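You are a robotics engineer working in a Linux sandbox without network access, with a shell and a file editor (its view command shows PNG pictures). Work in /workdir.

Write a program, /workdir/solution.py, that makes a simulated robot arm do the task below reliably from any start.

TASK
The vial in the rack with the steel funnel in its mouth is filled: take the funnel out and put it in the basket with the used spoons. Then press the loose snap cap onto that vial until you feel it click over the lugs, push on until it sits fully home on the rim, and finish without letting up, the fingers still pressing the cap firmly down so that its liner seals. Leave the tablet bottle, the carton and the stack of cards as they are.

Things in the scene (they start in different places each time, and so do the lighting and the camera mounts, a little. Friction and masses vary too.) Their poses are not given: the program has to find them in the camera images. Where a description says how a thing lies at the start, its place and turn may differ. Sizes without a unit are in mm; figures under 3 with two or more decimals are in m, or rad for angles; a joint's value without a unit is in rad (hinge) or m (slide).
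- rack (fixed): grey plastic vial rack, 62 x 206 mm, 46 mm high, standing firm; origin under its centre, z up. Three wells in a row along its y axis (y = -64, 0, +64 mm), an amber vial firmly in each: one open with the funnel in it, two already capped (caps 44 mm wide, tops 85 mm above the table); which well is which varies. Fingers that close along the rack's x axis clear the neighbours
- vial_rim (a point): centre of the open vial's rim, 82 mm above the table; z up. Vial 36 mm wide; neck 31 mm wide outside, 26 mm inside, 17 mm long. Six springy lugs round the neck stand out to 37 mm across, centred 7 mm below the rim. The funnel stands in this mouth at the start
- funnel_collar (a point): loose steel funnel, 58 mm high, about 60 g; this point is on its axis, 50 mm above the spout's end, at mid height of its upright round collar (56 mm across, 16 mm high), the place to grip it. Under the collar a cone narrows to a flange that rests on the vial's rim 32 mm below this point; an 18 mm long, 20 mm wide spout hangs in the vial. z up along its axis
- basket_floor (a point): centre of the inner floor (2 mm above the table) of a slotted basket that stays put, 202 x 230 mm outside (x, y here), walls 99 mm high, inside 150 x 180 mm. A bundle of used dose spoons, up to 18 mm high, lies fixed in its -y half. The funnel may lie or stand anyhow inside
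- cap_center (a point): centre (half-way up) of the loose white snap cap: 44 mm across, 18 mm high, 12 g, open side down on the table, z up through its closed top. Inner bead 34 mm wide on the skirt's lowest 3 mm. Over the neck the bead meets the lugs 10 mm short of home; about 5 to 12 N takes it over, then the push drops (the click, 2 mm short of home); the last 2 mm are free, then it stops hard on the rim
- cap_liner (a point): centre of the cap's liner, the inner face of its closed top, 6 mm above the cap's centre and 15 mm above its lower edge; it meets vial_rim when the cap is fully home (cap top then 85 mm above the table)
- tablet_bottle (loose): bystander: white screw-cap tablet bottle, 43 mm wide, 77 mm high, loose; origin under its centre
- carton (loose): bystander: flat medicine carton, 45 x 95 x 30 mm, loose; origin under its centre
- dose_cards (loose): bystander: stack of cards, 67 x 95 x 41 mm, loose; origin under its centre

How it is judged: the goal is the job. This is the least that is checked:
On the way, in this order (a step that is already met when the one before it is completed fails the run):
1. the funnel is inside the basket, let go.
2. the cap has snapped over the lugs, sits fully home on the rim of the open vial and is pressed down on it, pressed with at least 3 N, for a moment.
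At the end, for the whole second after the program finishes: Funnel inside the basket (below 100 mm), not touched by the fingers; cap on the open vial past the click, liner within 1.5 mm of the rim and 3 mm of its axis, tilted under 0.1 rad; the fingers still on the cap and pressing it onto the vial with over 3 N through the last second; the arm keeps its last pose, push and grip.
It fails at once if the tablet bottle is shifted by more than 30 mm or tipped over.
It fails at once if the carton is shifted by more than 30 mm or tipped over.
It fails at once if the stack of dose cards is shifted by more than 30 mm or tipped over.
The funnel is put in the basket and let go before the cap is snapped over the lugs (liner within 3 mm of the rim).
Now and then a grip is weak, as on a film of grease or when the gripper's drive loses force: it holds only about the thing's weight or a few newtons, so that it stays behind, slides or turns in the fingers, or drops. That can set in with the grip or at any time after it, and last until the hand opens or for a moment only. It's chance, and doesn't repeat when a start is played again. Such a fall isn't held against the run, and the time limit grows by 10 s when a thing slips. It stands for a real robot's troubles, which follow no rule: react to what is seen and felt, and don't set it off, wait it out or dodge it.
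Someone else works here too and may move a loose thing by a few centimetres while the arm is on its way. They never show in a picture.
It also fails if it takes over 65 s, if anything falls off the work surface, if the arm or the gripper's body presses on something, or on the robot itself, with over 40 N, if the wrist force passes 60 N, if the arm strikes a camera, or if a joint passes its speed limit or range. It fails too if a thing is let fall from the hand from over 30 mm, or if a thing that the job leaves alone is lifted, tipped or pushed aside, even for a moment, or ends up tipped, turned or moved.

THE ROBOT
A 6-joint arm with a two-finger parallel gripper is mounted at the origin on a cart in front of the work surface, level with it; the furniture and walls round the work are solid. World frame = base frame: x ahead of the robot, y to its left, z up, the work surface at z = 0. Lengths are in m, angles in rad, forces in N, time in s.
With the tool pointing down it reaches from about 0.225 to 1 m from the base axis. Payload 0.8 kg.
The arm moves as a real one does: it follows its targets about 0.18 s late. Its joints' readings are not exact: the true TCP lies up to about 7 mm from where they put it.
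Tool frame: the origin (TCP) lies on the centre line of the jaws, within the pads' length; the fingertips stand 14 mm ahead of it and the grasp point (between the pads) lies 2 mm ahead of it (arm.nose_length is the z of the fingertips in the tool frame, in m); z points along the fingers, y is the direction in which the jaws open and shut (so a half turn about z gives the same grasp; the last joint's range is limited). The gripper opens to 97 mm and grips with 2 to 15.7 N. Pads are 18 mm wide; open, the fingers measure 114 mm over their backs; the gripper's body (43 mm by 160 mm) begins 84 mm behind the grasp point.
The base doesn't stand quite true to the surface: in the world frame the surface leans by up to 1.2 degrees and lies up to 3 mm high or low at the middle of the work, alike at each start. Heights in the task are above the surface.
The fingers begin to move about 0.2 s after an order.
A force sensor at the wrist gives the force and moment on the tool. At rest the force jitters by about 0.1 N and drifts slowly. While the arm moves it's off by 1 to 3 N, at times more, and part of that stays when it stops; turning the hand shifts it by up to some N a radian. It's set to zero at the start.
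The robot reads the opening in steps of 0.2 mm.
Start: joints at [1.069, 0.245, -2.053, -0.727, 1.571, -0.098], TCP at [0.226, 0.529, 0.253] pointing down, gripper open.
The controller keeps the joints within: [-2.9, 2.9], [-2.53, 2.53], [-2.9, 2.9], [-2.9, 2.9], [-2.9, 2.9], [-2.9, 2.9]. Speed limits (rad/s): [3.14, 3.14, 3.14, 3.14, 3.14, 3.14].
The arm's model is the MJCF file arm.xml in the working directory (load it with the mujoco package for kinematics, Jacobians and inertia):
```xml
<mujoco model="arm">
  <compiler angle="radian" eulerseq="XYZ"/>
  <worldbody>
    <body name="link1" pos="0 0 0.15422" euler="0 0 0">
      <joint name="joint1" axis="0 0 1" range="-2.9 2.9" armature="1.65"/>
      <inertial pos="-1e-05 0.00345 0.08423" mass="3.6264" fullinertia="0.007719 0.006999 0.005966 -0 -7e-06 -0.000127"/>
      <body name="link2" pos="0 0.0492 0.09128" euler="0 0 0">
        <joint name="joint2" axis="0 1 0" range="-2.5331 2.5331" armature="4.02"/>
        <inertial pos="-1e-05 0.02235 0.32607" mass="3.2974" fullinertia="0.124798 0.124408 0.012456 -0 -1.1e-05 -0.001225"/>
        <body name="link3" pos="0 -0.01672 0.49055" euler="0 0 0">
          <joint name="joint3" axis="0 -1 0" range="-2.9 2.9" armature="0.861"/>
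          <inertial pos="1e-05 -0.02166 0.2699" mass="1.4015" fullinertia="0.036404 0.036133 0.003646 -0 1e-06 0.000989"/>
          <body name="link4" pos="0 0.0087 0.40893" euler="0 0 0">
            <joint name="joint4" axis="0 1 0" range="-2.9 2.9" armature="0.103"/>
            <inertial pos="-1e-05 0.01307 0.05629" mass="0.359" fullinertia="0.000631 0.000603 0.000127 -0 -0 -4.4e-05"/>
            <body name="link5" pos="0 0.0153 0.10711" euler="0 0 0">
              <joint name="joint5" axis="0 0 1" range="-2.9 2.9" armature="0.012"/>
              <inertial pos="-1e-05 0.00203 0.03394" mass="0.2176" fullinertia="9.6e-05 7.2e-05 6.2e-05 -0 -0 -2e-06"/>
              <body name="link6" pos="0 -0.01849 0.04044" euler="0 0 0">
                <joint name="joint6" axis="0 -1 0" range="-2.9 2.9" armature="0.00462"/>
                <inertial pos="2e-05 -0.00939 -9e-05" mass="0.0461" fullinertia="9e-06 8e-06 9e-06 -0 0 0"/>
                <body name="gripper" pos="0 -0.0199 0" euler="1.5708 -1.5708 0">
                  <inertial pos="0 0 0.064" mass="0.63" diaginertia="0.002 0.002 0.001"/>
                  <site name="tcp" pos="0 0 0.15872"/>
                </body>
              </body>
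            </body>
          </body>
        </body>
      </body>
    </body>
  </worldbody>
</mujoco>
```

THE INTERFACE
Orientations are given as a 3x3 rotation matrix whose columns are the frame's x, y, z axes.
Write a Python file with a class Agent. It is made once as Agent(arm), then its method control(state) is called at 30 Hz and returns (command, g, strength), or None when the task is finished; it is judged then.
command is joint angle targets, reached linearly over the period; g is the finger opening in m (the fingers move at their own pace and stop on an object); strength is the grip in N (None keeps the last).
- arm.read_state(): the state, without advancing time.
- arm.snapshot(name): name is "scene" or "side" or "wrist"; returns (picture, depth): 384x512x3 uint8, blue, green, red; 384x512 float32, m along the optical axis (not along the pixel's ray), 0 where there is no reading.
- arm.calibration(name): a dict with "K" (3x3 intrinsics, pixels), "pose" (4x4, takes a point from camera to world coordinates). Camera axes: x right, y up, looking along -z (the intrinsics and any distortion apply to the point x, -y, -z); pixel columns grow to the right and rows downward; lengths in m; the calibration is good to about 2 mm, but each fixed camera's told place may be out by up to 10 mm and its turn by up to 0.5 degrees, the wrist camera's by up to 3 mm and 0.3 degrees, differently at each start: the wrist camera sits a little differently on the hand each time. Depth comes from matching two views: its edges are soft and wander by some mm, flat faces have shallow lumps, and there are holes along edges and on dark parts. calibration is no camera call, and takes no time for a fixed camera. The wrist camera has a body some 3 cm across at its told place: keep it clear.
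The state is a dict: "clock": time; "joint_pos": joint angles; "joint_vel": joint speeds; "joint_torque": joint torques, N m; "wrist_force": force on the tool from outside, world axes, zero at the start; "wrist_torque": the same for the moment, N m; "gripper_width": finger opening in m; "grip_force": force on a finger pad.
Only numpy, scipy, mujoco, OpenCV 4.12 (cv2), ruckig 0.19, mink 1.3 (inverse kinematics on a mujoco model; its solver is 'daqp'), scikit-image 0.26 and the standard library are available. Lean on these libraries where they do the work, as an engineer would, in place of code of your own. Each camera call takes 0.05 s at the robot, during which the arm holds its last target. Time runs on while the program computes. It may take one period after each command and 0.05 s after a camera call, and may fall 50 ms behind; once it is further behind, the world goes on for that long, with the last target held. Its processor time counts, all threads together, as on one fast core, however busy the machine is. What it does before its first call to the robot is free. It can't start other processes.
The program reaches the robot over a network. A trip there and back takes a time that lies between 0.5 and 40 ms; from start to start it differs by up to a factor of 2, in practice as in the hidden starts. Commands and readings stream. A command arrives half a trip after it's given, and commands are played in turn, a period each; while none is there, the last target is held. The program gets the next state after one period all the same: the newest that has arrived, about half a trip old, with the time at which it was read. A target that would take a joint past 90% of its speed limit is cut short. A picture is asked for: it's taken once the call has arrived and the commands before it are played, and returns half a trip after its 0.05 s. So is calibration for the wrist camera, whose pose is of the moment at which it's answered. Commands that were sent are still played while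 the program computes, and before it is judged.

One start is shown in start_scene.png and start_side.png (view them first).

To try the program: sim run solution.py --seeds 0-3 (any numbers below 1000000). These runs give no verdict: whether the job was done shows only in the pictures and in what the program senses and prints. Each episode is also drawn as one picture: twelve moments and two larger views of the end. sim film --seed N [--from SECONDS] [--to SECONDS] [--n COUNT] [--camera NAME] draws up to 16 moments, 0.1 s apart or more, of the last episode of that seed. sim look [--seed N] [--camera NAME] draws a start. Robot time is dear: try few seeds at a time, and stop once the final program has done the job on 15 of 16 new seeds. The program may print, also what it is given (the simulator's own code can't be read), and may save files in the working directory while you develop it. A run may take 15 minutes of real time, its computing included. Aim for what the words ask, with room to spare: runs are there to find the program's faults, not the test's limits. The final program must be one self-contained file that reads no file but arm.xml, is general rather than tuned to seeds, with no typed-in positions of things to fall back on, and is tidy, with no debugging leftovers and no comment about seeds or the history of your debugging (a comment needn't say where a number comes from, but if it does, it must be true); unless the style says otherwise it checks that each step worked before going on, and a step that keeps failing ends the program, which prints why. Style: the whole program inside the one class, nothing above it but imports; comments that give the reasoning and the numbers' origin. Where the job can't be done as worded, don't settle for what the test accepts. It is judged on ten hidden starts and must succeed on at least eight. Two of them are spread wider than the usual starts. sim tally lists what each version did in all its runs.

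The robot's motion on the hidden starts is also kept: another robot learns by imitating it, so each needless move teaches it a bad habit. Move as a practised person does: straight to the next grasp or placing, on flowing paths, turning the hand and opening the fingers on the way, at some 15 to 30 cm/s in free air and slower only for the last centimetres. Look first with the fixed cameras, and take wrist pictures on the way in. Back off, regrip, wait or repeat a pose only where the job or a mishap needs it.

View /workdir/start_scene.png

View /workdir/start_side.png

```bash
cd /workdir; ls -la; sim --help; sim run --help; sim look --help; sim film --help; nproc; python -V
```

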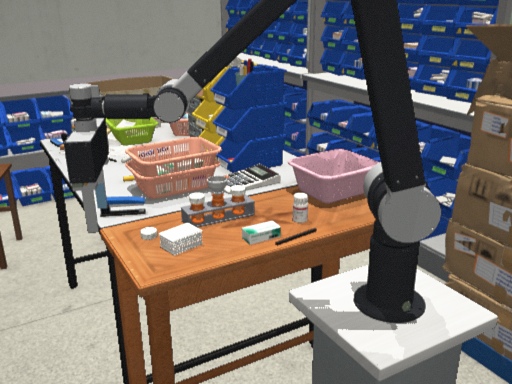

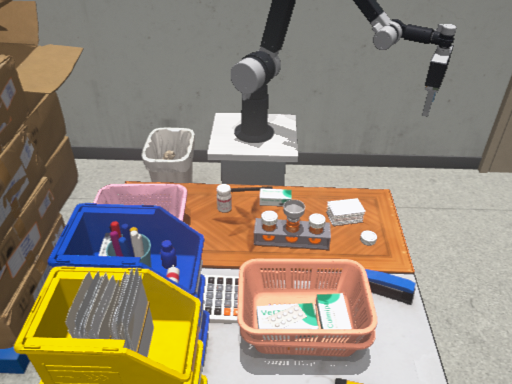

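```text
total 616
drwxr-xr-x  3 agent agent   4096 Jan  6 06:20 .
drwxr-xr-x 23 root  root    4096 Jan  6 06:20 ..
-rw-r--r--  1 agent agent   2066 Jan  1  1970 arm.xml
drwxr-xr-x  2 agent agent   4096 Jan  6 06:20 pics
-rw-r--r--  1 agent agent 341892 Jan  1  1970 start_scene.png
-rw-r--r--  1 agent agent 269536 Jan  1  1970 start_side.png
usage: sim [-h] {run,look,film,tally} ...

positional arguments:
  {run,look,film,tally}

options:
  -h, --help            show this help message and exit
usage: sim run [-h] [--seeds SEEDS] [--film] program

positional arguments:
  program

options:
  -h, --help     show this help message and exit
  --seeds SEEDS
  --film
usage: sim look [-h] [--seed SEED] [--camera CAMERA]

options:
  -h, --help       show this help message and exit
  --seed SEED
  --camera CAMERA
usage: sim film [-h] [--seed SEED] [--from START] [--to STOP] [--n N]
                [--camera CAMERA]

options:
  -h, --help       show this help message and exit
  --seed SEED
  --from START
  --to STOP
  --n N
  --camera CAMERA
4
Python 3.13.15
```

```bash
cd /workdir; mkdir -p data; cat > cap.py <<'E'
import numpy as np, pickle, os, time
class Agent:
    def __init__(s, arm):
        s.arm=arm
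        d={}
        for n in ['scene','side','wrist']:
            d[n]=arm.snapshot(n)+(arm.calibration(n),)
        d['state']=arm.read_state()
        k=len(os.listdir('data'))
        pickle.dump(d,open(f'data/s{k:02d}.pkl','wb'))
        print(k,[a for a in dir(arm) if a[0]!='_'],arm.nose_length)
        if k==0: print({n:d[n][2] for n in ['scene','side','wrist']},d['state'])
    def control(s,st): return None
E
time sim run cap.py --seeds 0-7; ls data pics; sim tally
```

```text
seed 0: ran (1.55 s)
  peaks (forces smoothed over 0.04 s; joint_speed as a share of its limit): {'wrist_N': 0.02, 'joint_speed': 0.0}
  printed:
    1 ['IKError', 'calibration', 'nose_length', 'read_state', 'snapshot'] 0.014
seed 1: ran (1.53 s)
  peaks (forces smoothed over 0.04 s; joint_speed as a share of its limit): {'wrist_N': 0.02, 'joint_speed': 0.0}
  printed:
    3 ['IKError', 'calibration', 'nose_length', 'read_state', 'snapshot'] 0.014
seed 2: ran (1.56 s)
  peaks (forces smoothed over 0.04 s; joint_speed as a share of its limit): {'wrist_N': 0.02, 'joint_speed': 0.0}
  printed:
    0 ['IKError', 'calibration', 'nose_length', 'read_state', 'snapshot'] 0.014
    {'scene': {'K': array([[526.47286231,   0.        , 253.42953154],
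           [  0.        , 526.47286231, 189.81261632],
           [  0.        ,   0.        ,   1.        ]]), 'pose': array([[-0.49674527,  0.31252133, -0.80967559, -0.70113607],
           [-0.86788164, -0.17343157,  0.46551365,  0.7301243 ],
           [ 0.00505964,  0.93394428,  0.35738283,  0.61025118],
           [ 0.        ,  0.        ,  0.        ,  1.        ]])}, 'side': {'K': array([[474.4852333 ,   0.        , 259.20882916],
           [  0.        , 474.4852333 , 200.60152068],
           [  0.        ,   0.        ,   1.        ]]), 'pose': array([[ 0.02853619, -0.63172296,  0.77466882,  1.54847224],
           [ 0.9994554 ,  0.03087899, -0.01163553,  0.04859827],
           [-0.01657056,  0.77457897,  0.6322601 ,  0.93153898],
           [ 0.        ,  0.        ,  0.        ,  1.        ]])}, 'wrist': {'K': array([[343.76103181,   0.        , 256.04666263],
           [  0.        , 343.76103181, 196.8208545 ],
           [  0.        ,   0.        ,   1.        ]]), 'pose': array([[ 0.91926746,  0.37537471,  0.11849542,  0.24612363],
           [-0.39363064,  0.87547003,  0.28036965,  0.61066194],
           [ 0.00150449, -0.30437812,  0.9525501 ,  0.39000448],
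           [ 0.        ,  0.        ,  0.        ,  1.        ]])}} {'clock': 0.25, 'joint_pos': array([ 1.06859195,  0.245781  , -2.05324838, -0.7261651 ,  1.57078242,
           -0.09841537]), 'joint_vel': array([ 7.35387837e-04, -2.15151849e-04, -1.92224431e-04,  7.95537058e-04,
            9.04164810e-04, -1.54673282e-05]), 'joint_torque': array([-2.10842316e-02, -1.36626962e+01,  8.06649495e+00, -1.50180817e+00,
            1.00710822e-03,  6.17130095e-03]), 'wrist_force': array([-0.01662551, -0.08844723,  0.0194165 ]), 'wrist_torque': array([-7.14015722e-05, -2.24921384e-03,  6.52958961e-04]), 'grip_force': 0.0, 'gripper_width': 0.096489}
seed 3: ran (1.52 s)
  peaks (forces smoothed over 0.04 s; joint_speed as a share of its limit): {'wrist_N': 0.02, 'joint_speed': 0.0}
  printed:
    2 ['IKError', 'calibration', 'nose_length', 'read_state', 'snapshot'] 0.014
seed 4: ran (1.54 s)
  peaks (forces smoothed over 0.04 s; joint_speed as a share of its limit): {'wrist_N': 0.02, 'joint_speed': 0.0}
  printed:
    4 ['IKError', 'calibration', 'nose_length', 'read_state', 'snapshot'] 0.014
seed 5: ran (1.54 s)
  peaks (forces smoothed over 0.04 s; joint_speed as a share of its limit): {'wrist_N': 0.02, 'joint_speed': 0.0}
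  printed:
    5 ['IKError', 'calibration', 'nose_length', 'read_state', 'snapshot'] 0.014
seed 6: ran (1.52 s)
  peaks (forces smoothed over 0.04 s; joint_speed as a share of its limit): {'wrist_N': 0.02, 'joint_speed': 0.0}
  printed:
    6 ['IKError', 'calibration', 'nose_length', 'read_state', 'snapshot'] 0.014
seed 7: ran (1.56 s)
  peaks (forces smoothed over 0.04 s; joint_speed as a share of its limit): {'wrist_N': 0.02, 'joint_speed': 0.0}
  printed:
    7 ['IKError', 'calibration', 'nose_length', 'read_state', 'snapshot'] 0.014
8 run
data:
s00.pkl
s01.pkl
s02.pkl
s03.pkl
s04.pkl
s05.pkl
s06.pkl
s07.pkl

pics:
version 1, cap.py: 8 runs, on seeds 0-7; peak wrist force 0 N, highest fall 0 mm, largest shift of a thing to be left alone 0 mm
The program as it stands hasn't run.

real	0m12.624s
user	0m0.019s
sys	0m0.008s
```

```bash
cd /workdir; cat > v1.py <<'E'
import numpy as np,pickle,cv2
D=[pickle.load(open(f'data/s{k:02d}.pkl','rb')) for k in range(8)]
def cloud(d):
    im,z,c=d;K=c['K'];v,u=np.mgrid[:384,:512]
    P=np.stack([(u-K[0,2])/K[0,0]*z,-(v-K[1,2])/K[1,1]*z,-z],-1)
    return P@c['pose'][:3,:3].T+c['pose'][:3,3]
if __name__=='__main__':
  for n,sl in [('scene',np.s_[120:300,80:400]),('side',np.s_[130:310,90:430])]:
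    t=[cv2.resize(d[n][0][sl],None,fx=2.4,fy=2.4,interpolation=cv2.INTER_CUBIC) for d in D]
    cv2.imwrite(f'pics/{n}.png',np.vstack([np.hstack(t[i:i+2]) for i in range(0,8,2)]))
  cv2.imwrite('pics/wrist.png',np.vstack([np.hstack([d['wrist'][0] for d in D[i:i+3]]) for i in (0,3)]))
  rows=[]
  for d in D[:4]:
    r=[]
    for n in ['scene','side']:
        P=cloud(d[n]);m=(d[n][1]>0)&(P[...,2]<.2)&(P[...,2]>-.05);p=P[m];col=d[n][0][m]
        o=np.argsort(p[:,2]);p=p[o];col=col[o]
        img=np.zeros((350,500,3),np.uint8);h=img.copy()
        hc=cv2.applyColorMap(np.clip((p[:,2]+.02)/.14*255,0,255).astype(np.uint8)[:,None],cv2.COLORMAP_TURBO)[:,0]
        u=((.5-p[:,1])/.002).astype(int);v=((.9-p[:,0])/.002).astype(int)
        k=(u>=0)&(u<499)&(v>=0)&(v<349)
        for a in (0,1):
          for b in (0,1): img[v[k]+a,u[k]+b]=col[k];h[v[k]+a,u[k]+b]=hc[k]
        r+=[img,h]
    rows.append(np.hstack(r))
  cv2.imwrite('pics/top.png',np.vstack(rows))
E
python v1.py
```

View /workdir/pics/scene.png

View /workdir/pics/side.png

View /workdir/pics/top.png

View /workdir/pics/wrist.png

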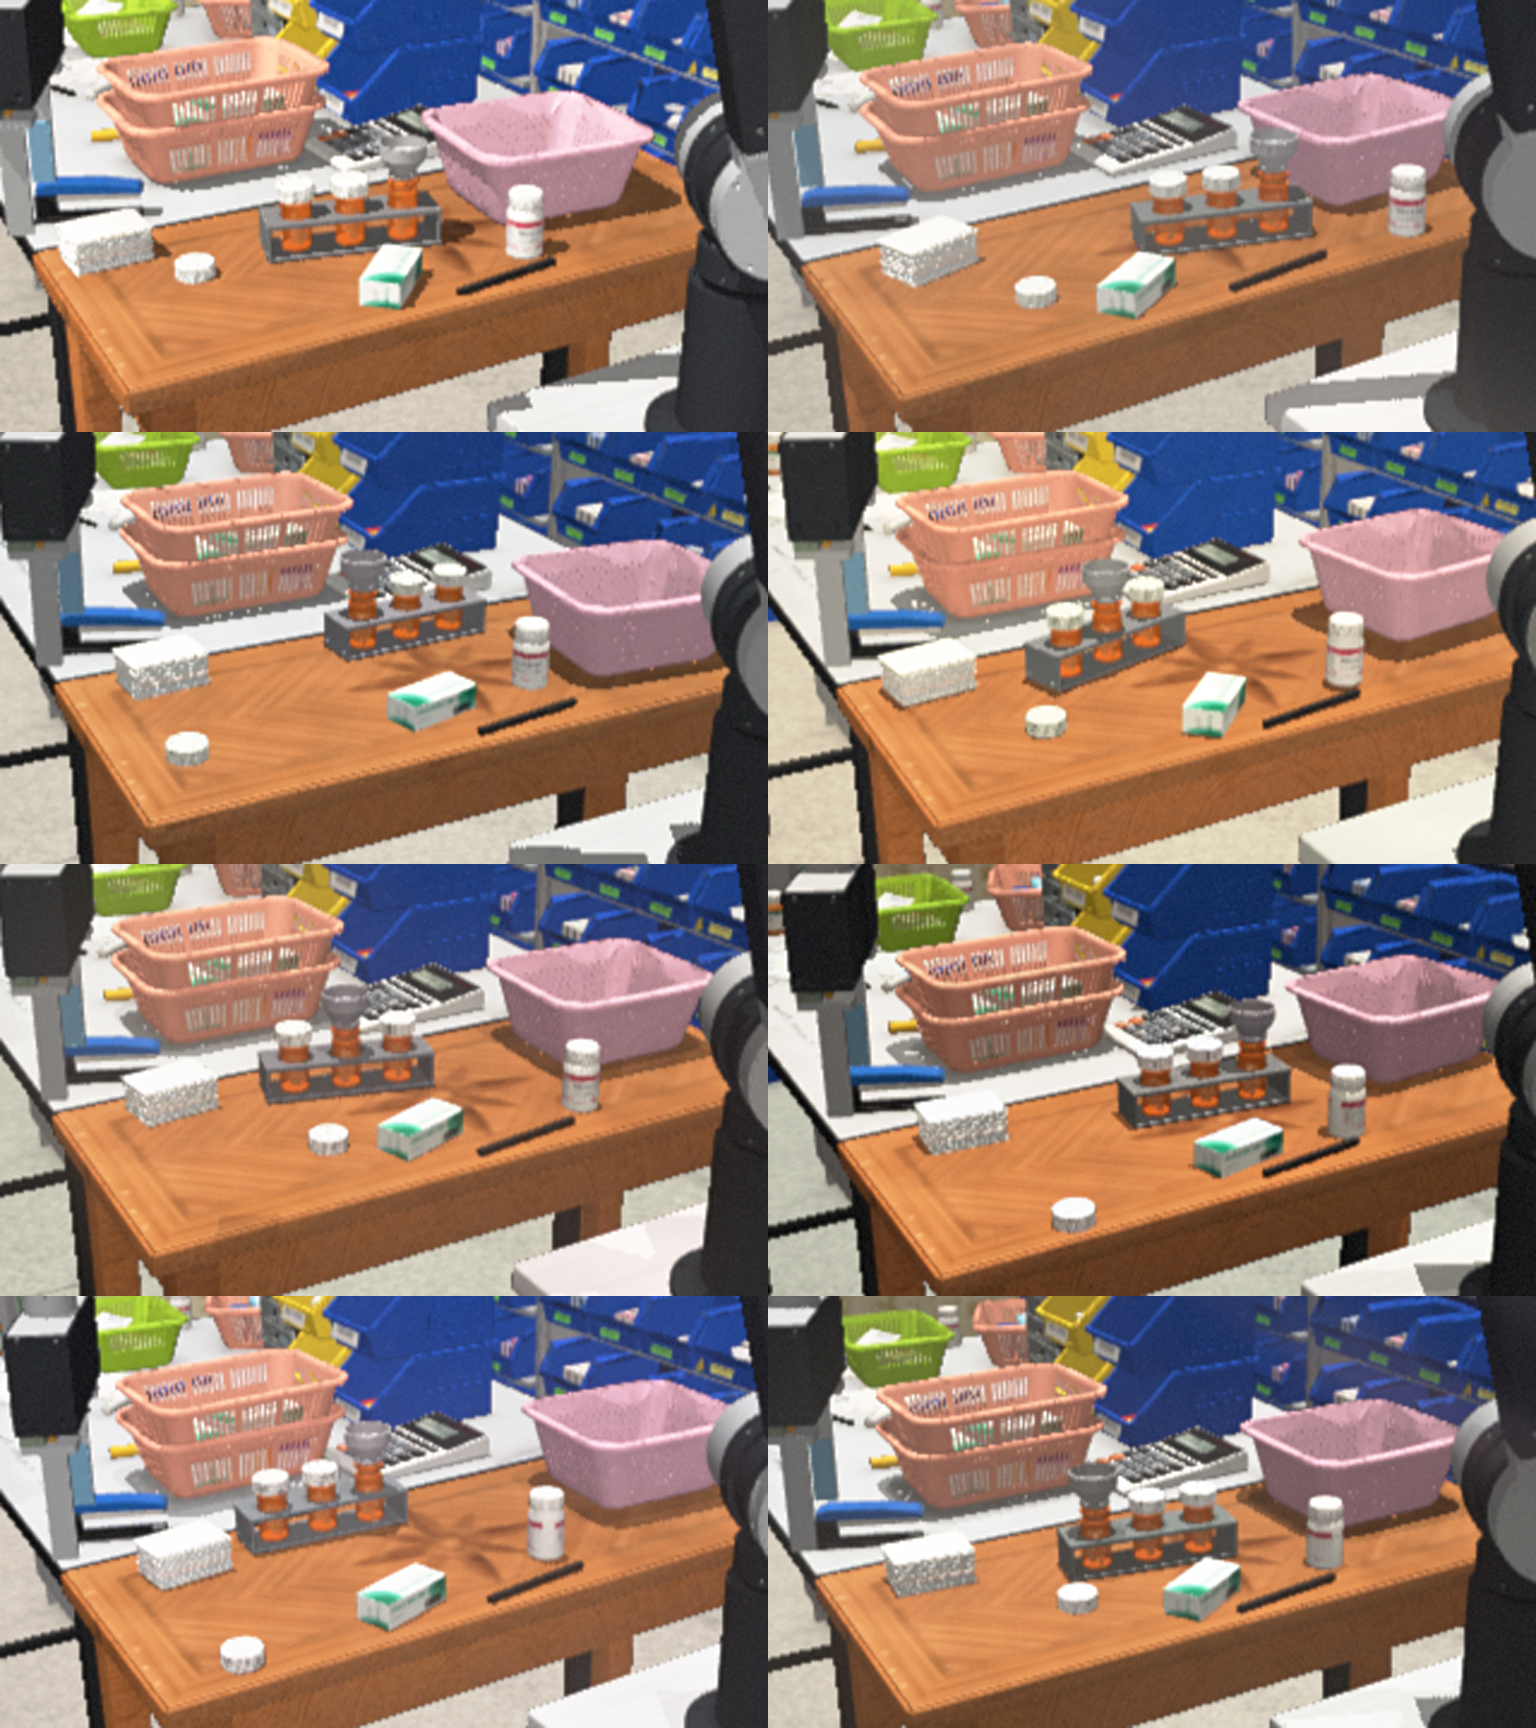

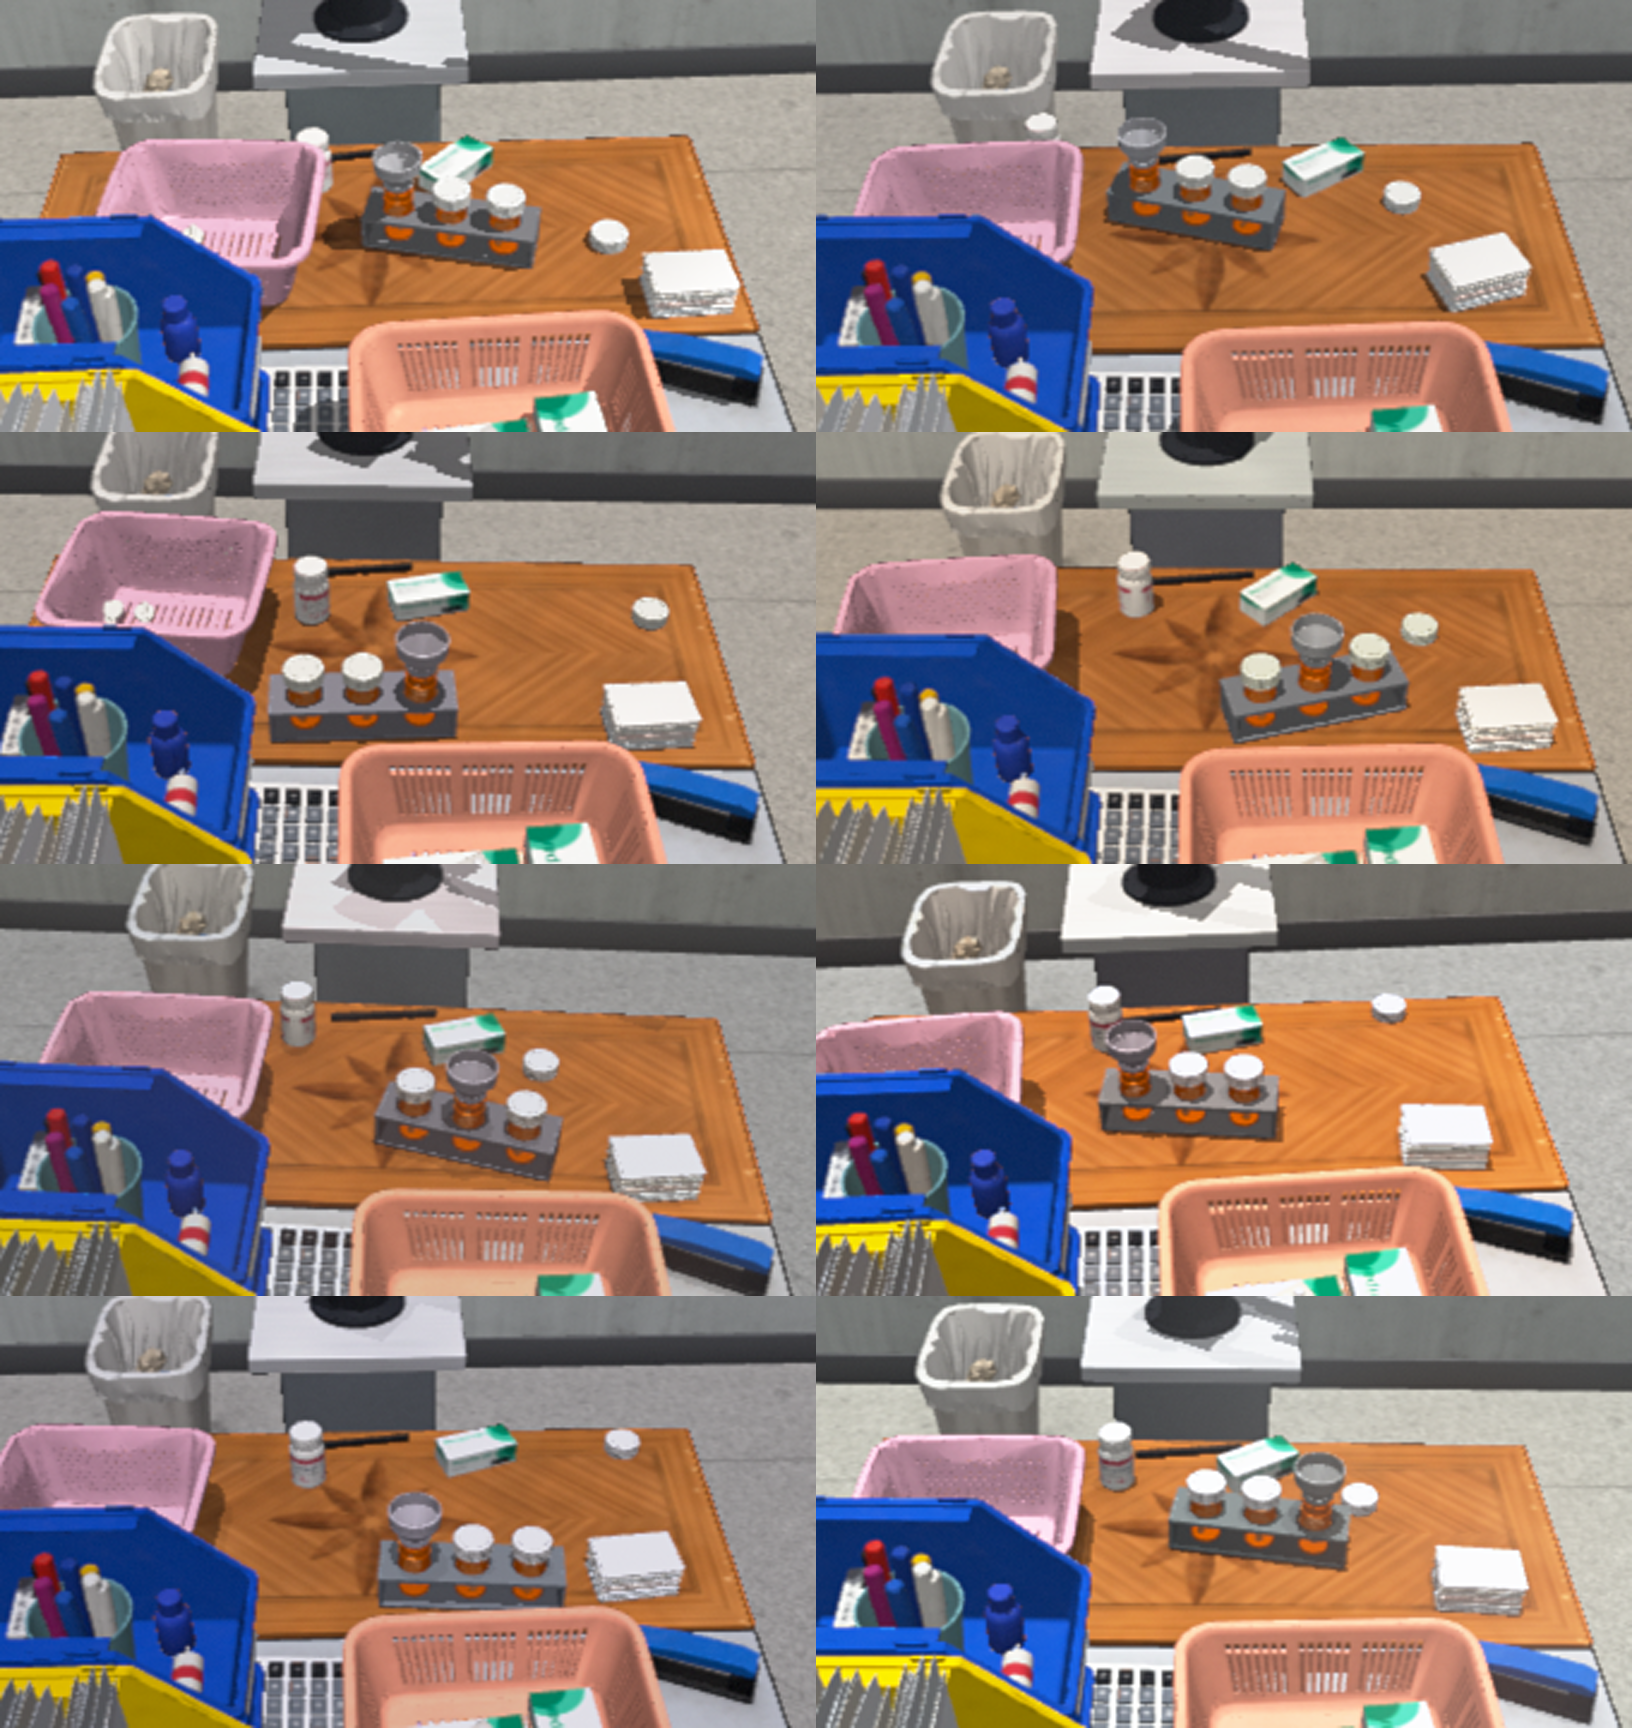

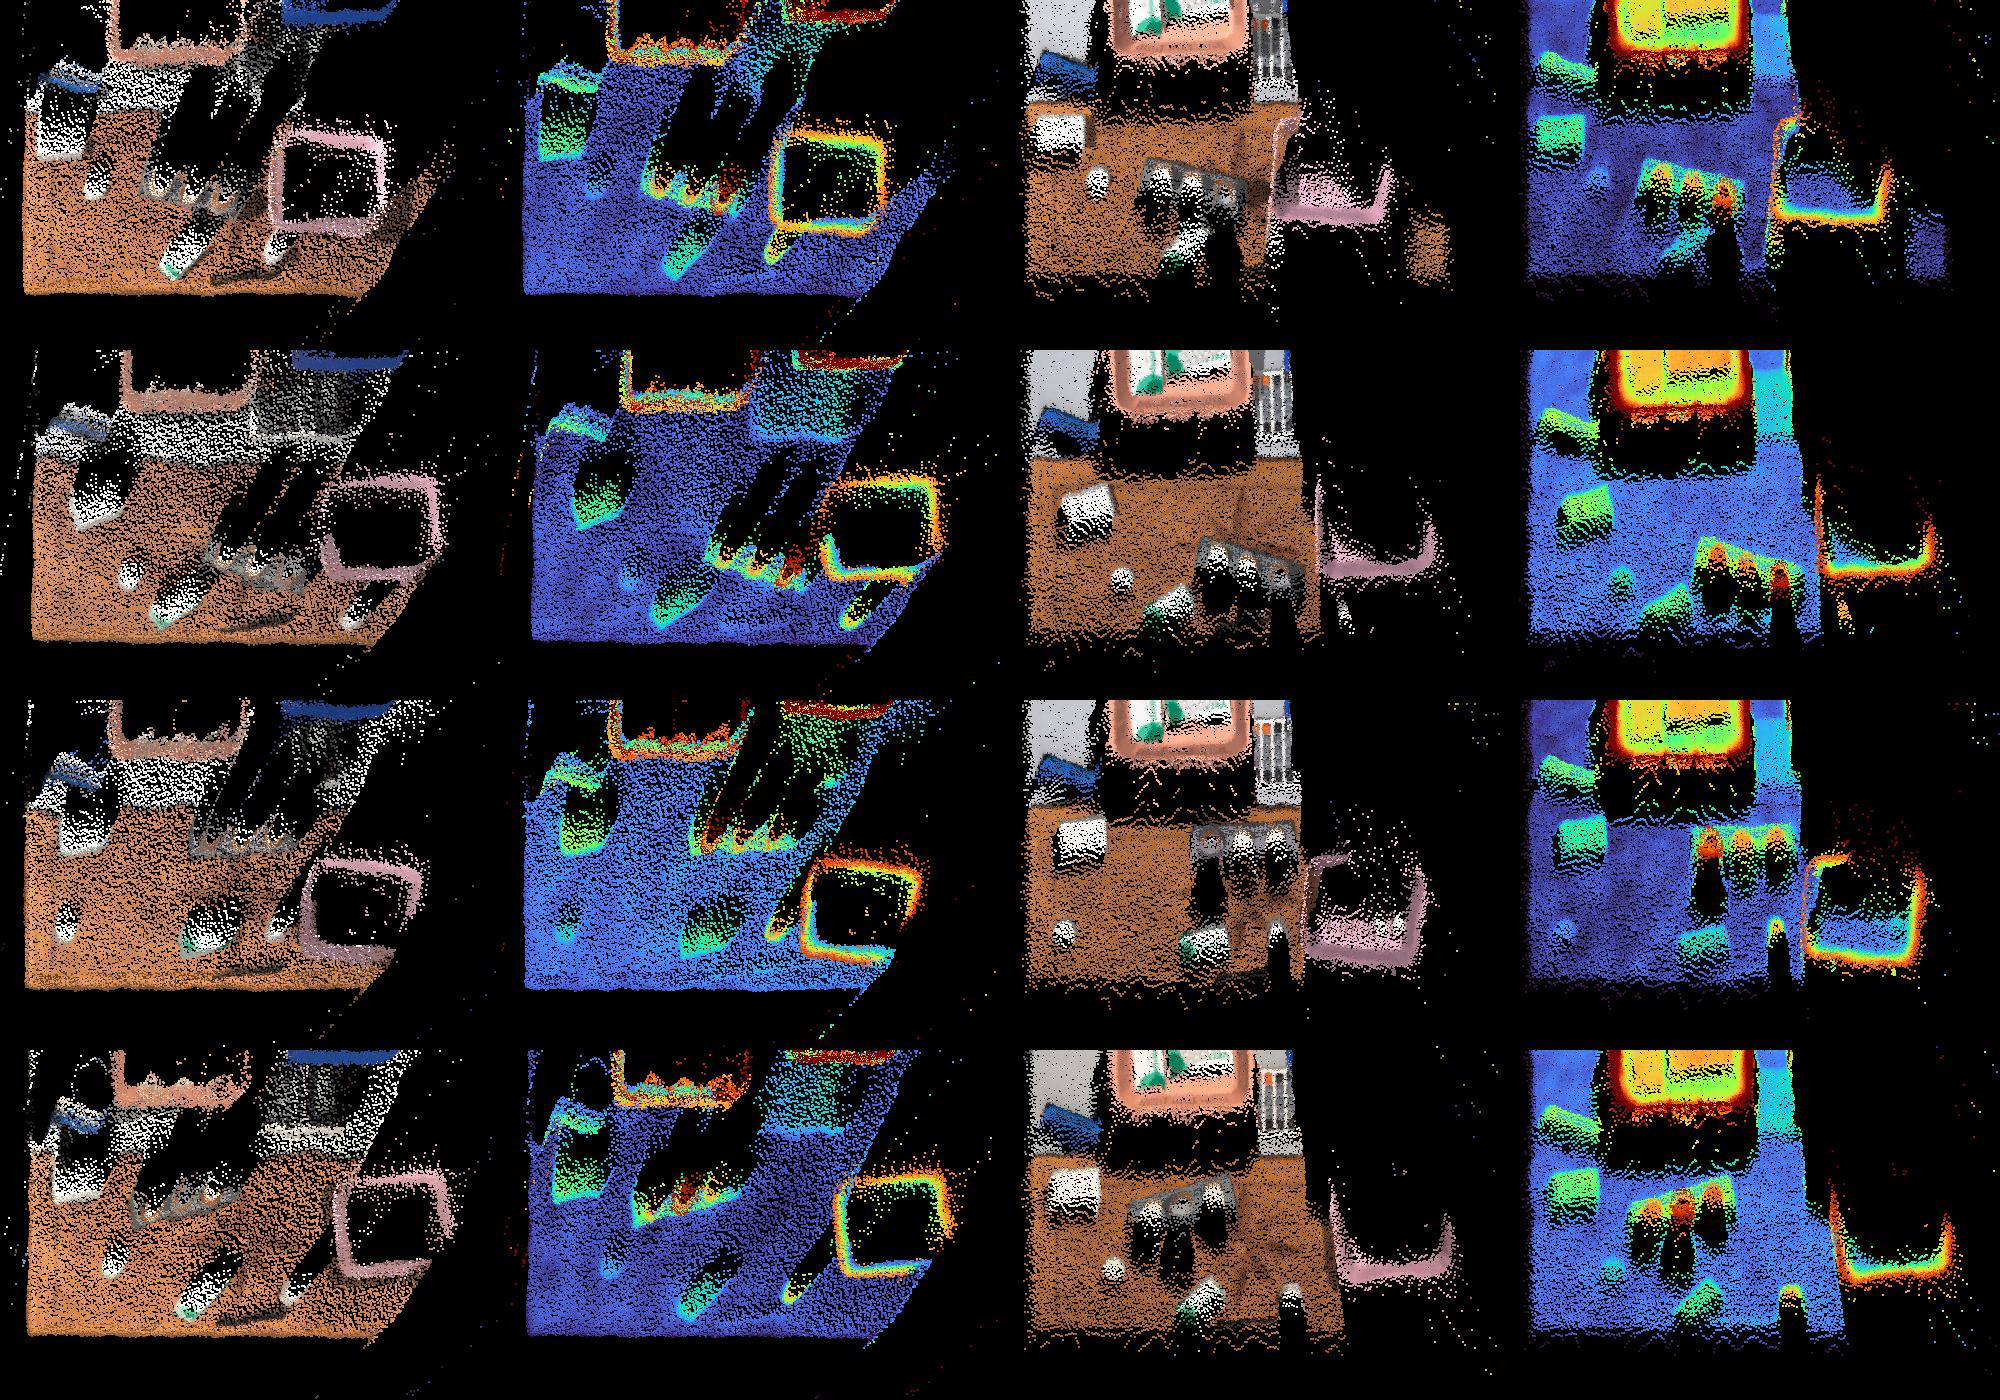

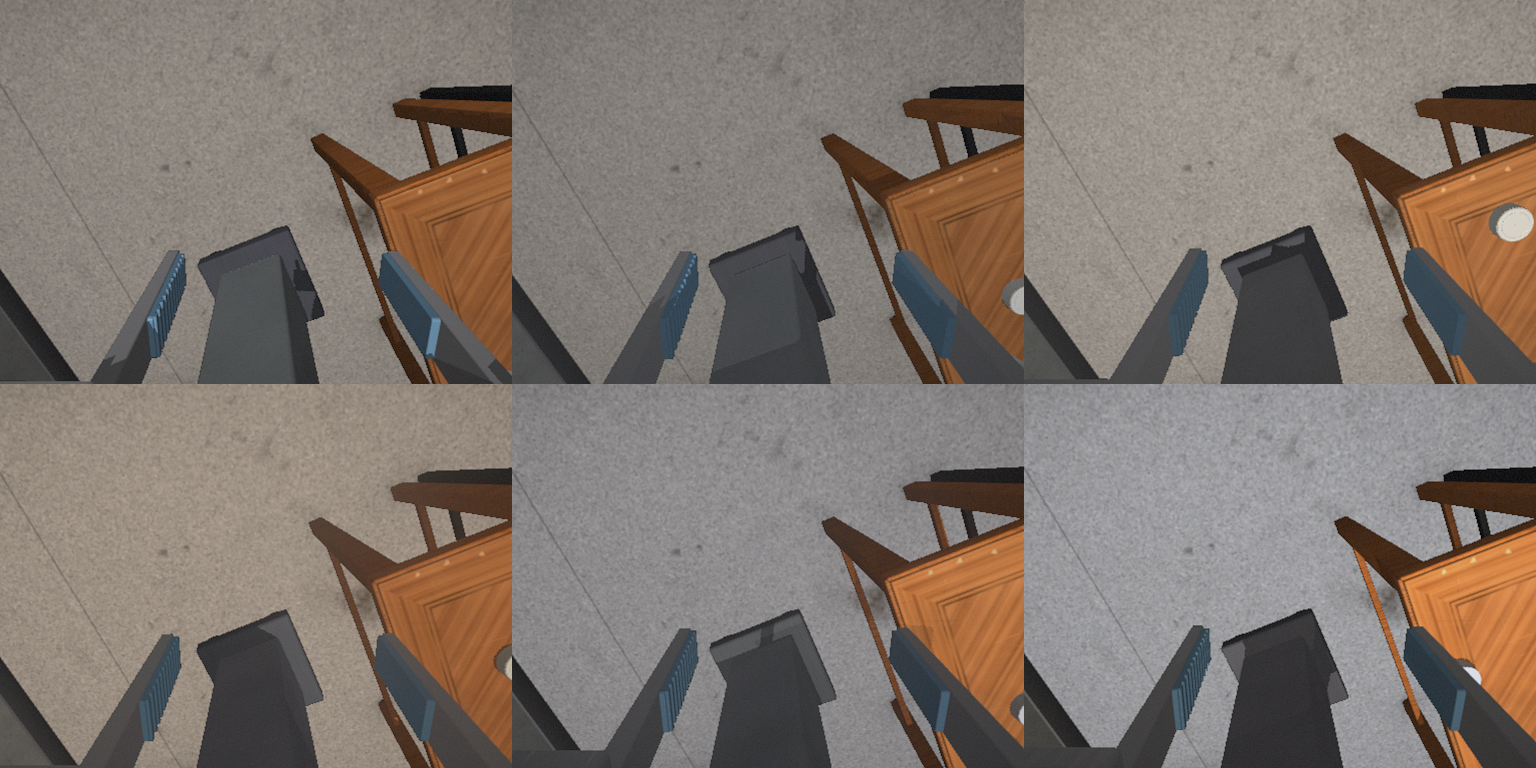

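```bash
cd /workdir; cat > v2.py <<'E'
from v1 import *
import mujoco
np.set_printoptions(precision=4,suppress=True,linewidth=150)
m=mujoco.MjModel.from_xml_path('arm.xml');dd=mujoco.MjData(m)
for d in D:
    dd.qpos[:]=d['state']['joint_pos'];mujoco.mj_kinematics(m,dd)
    T=np.eye(4);T[:3,:3]=dd.site_xmat[0].reshape(3,3);T[:3,3]=dd.site_xpos[0]
    X=np.linalg.inv(T)@d['wrist'][2]['pose'];print(X[:3].ravel(),d['wrist'][2]['K'][[0,0,1],[0,2,2]],d['state']['clock'])
    for n in ['scene','side']:
        P=cloud(d[n]);h=cv2.cvtColor(d[n][0],cv2.COLOR_BGR2HSV)
        k=(d[n][1]>0)&(abs(P[...,2])<.03)&(h[...,0]>7)&(h[...,0]<20)&(h[...,1]>120)&(P[...,0]<.7)&(P[...,0]>.33)
        p=P[k];w=np.ones(len(p),bool)
        for i in range(5):
            A=np.c_[p[:,:2]-[.5,0],np.ones(len(p))];c=np.linalg.lstsq(A[w],p[w,2],rcond=None)[0];r=A@c-p[:,2];w=abs(r)<2.5*r[w].std()
        pk=(P[...,2]>.03)&(P[...,2]<.11)&(P[...,1]<-.15)&(P[...,0]<.66)&(P[...,0]>.35)&(P[...,1]>-.45)&(d[n][1]>0)
        print('  ',n,c,r[w].std().round(4),'wood',np.percentile(h[k],[5,50,95],axis=0).T.ravel(),'pink',np.percentile(h[pk],[15,50,85],axis=0).T.ravel())
print(T)
d=D[2]['wrist'];z=d[1]
cv2.imwrite('pics/t.png',cv2.resize(np.hstack([d[0],cv2.applyColorMap(np.clip(z/.5*255,0,255).astype(np.uint8),cv2.COLORMAP_TURBO)]),None,fx=1.8,fy=1.8))
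E
python v2.py
```

View /workdir/pics/t.png

```text
[-0.0008  0.9532  0.3024  0.0835  1.      0.0013 -0.0014 -0.0136 -0.0017  0.3024 -0.9532 -0.1384] [343.761  256.0467 196.8209] 0.25
   scene [-0.0038 -0.0008 -0.0054] 0.0024 wood [ 11.  12.  13. 146. 157. 167.  99. 209. 230.] pink [169.   172.   173.    31.55  57.    62.   173.   228.   251.  ]
   side [ 0.0031  0.0012 -0.0101] 0.003 wood [ 12.  13.  14. 167. 175. 183. 112. 186. 210.] pink [167. 168. 169.  62.  65.  67. 178. 205. 225.]
[-0.0008  0.9532  0.3024  0.0835  1.      0.0013 -0.0014 -0.0136 -0.0017  0.3024 -0.9532 -0.1385] [343.761  256.0467 196.8209] 0.2417
   scene [ 0.0025 -0.0009 -0.0049] 0.0027 wood [ 11.  12.  13. 136. 146. 155. 154. 201. 220.] pink [170.  171.  172.8  54.   58.   60.  156.  189.  222. ]
   side [-0.0075 -0.001   0.0022] 0.0026 wood [ 12.  13.  14. 167. 174. 182. 130. 173. 194.] pink [168. 168. 169.  64.  65.  66. 157. 167. 188.]
[-0.0008  0.9532  0.3024  0.0835  1.      0.0013 -0.0014 -0.0136 -0.0017  0.3024 -0.9532 -0.1385] [343.761  256.0467 196.8209] 0.2083
   scene [ 0.0072 -0.0117  0.0064] 0.0024 wood [ 12.  13.  14. 145. 154. 162. 108. 211. 229.] pink [171.  172.  173.   56.   59.   60.  148.  195.  214.8]
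   side [-0.0007 -0.0162 -0.004 ] 0.003 wood [ 12.  13.  14. 165. 176. 184.  96. 176. 196.] pink [168. 169. 169.  66.  67.  69. 138. 148. 174.]
[-0.0008  0.9532  0.3023  0.0835  1.      0.0013 -0.0015 -0.0136 -0.0018  0.3023 -0.9532 -0.1385] [343.761  256.0467 196.8209] 0.225
   scene [-0.002  -0.0003 -0.0067] 0.0025 wood [ 12.  13.  14. 152. 161. 168. 123. 216. 233.] pink [177. 178. 179.  62.  65.  67. 178. 195. 224.]
   side [-0.0054 -0.0091  0.0027] 0.0027 wood [ 12.  13.  14. 175. 184. 191. 124. 172. 195.] pink [173. 174. 174.  71.  73.  74. 173. 191. 213.]
[-0.0008  0.9532  0.3024  0.0835  1.      0.0012 -0.0014 -0.0136 -0.0017  0.3024 -0.9532 -0.1384] [343.761  256.0467 196.8209] 0.2333
   scene [-0.0078 -0.008   0.003 ] 0.0025 wood [ 11.  12.  13. 143. 155. 163. 122. 215. 232.] pink [173. 174. 175.  60.  64.  65. 153. 199. 224.]
   side [-0.0066 -0.0039  0.0022] 0.0027 wood [ 11.  13.  13. 161. 173. 180. 128. 175. 198.] pink [170. 170. 171.  66.  68.  69. 152. 159. 181.]
[-0.0008  0.9532  0.3023  0.0835  1.      0.0013 -0.0014 -0.0136 -0.0018  0.3023 -0.9532 -0.1385] [343.761  256.0467 196.8209] 0.2333
   scene [ 0.0003 -0.0125  0.0037] 0.0029 wood [ 11.  12.  13. 154. 163. 171.  94. 218. 234.] pink [174. 176. 177.  63.  67.  69. 110. 119. 191.]
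   side [ 0.0002 -0.001   0.0025] 0.0027 wood [ 12.  13.  14. 176. 185. 193. 169. 223. 238.] pink [173. 173. 174.  73.  75.  76. 157. 171. 212.]
[-0.0008  0.9532  0.3024  0.0835  1.      0.0012 -0.0014 -0.0136 -0.0017  0.3024 -0.9532 -0.1384] [343.761  256.0467 196.8209] 0.2083
   scene [ 0.0066 -0.0059  0.0094] 0.0027 wood [ 11.  12.  13. 139. 152. 161. 129. 208. 230.] pink [170. 171. 172.  59.  62.  64. 156. 189. 223.]
   side [ 0.0113 -0.0069 -0.0029] 0.0028 wood [ 12.   13.   14.  169.  178.  186.  121.4 164.  188. ] pink [165. 165. 166.  66.  68.  69. 153. 171. 195.]
[-0.0008  0.9532  0.3024  0.0835  1.      0.0012 -0.0014 -0.0136 -0.0017  0.3024 -0.9532 -0.1384] [343.761  256.0467 196.8209] 0.25
   scene [-0.0052 -0.005  -0.0075] 0.0025 wood [ 11.  13.  14. 139. 153. 161. 123. 218. 232.] pink [172. 173. 174.  59.  61.  63. 127. 172. 194.]
   side [ 0.0017 -0.0087  0.0007] 0.0026 wood [ 12.  13.  14. 150. 165. 181. 155. 215. 230.] pink [167. 168. 169.  63.  65.  66. 162. 172. 201.]
[[ 0.3929  0.9196 -0.001   0.2257]
 [ 0.9196 -0.3929 -0.0018  0.5283]
 [-0.002  -0.0002 -1.      0.2517]
 [ 0.      0.      0.      1.    ]]
```

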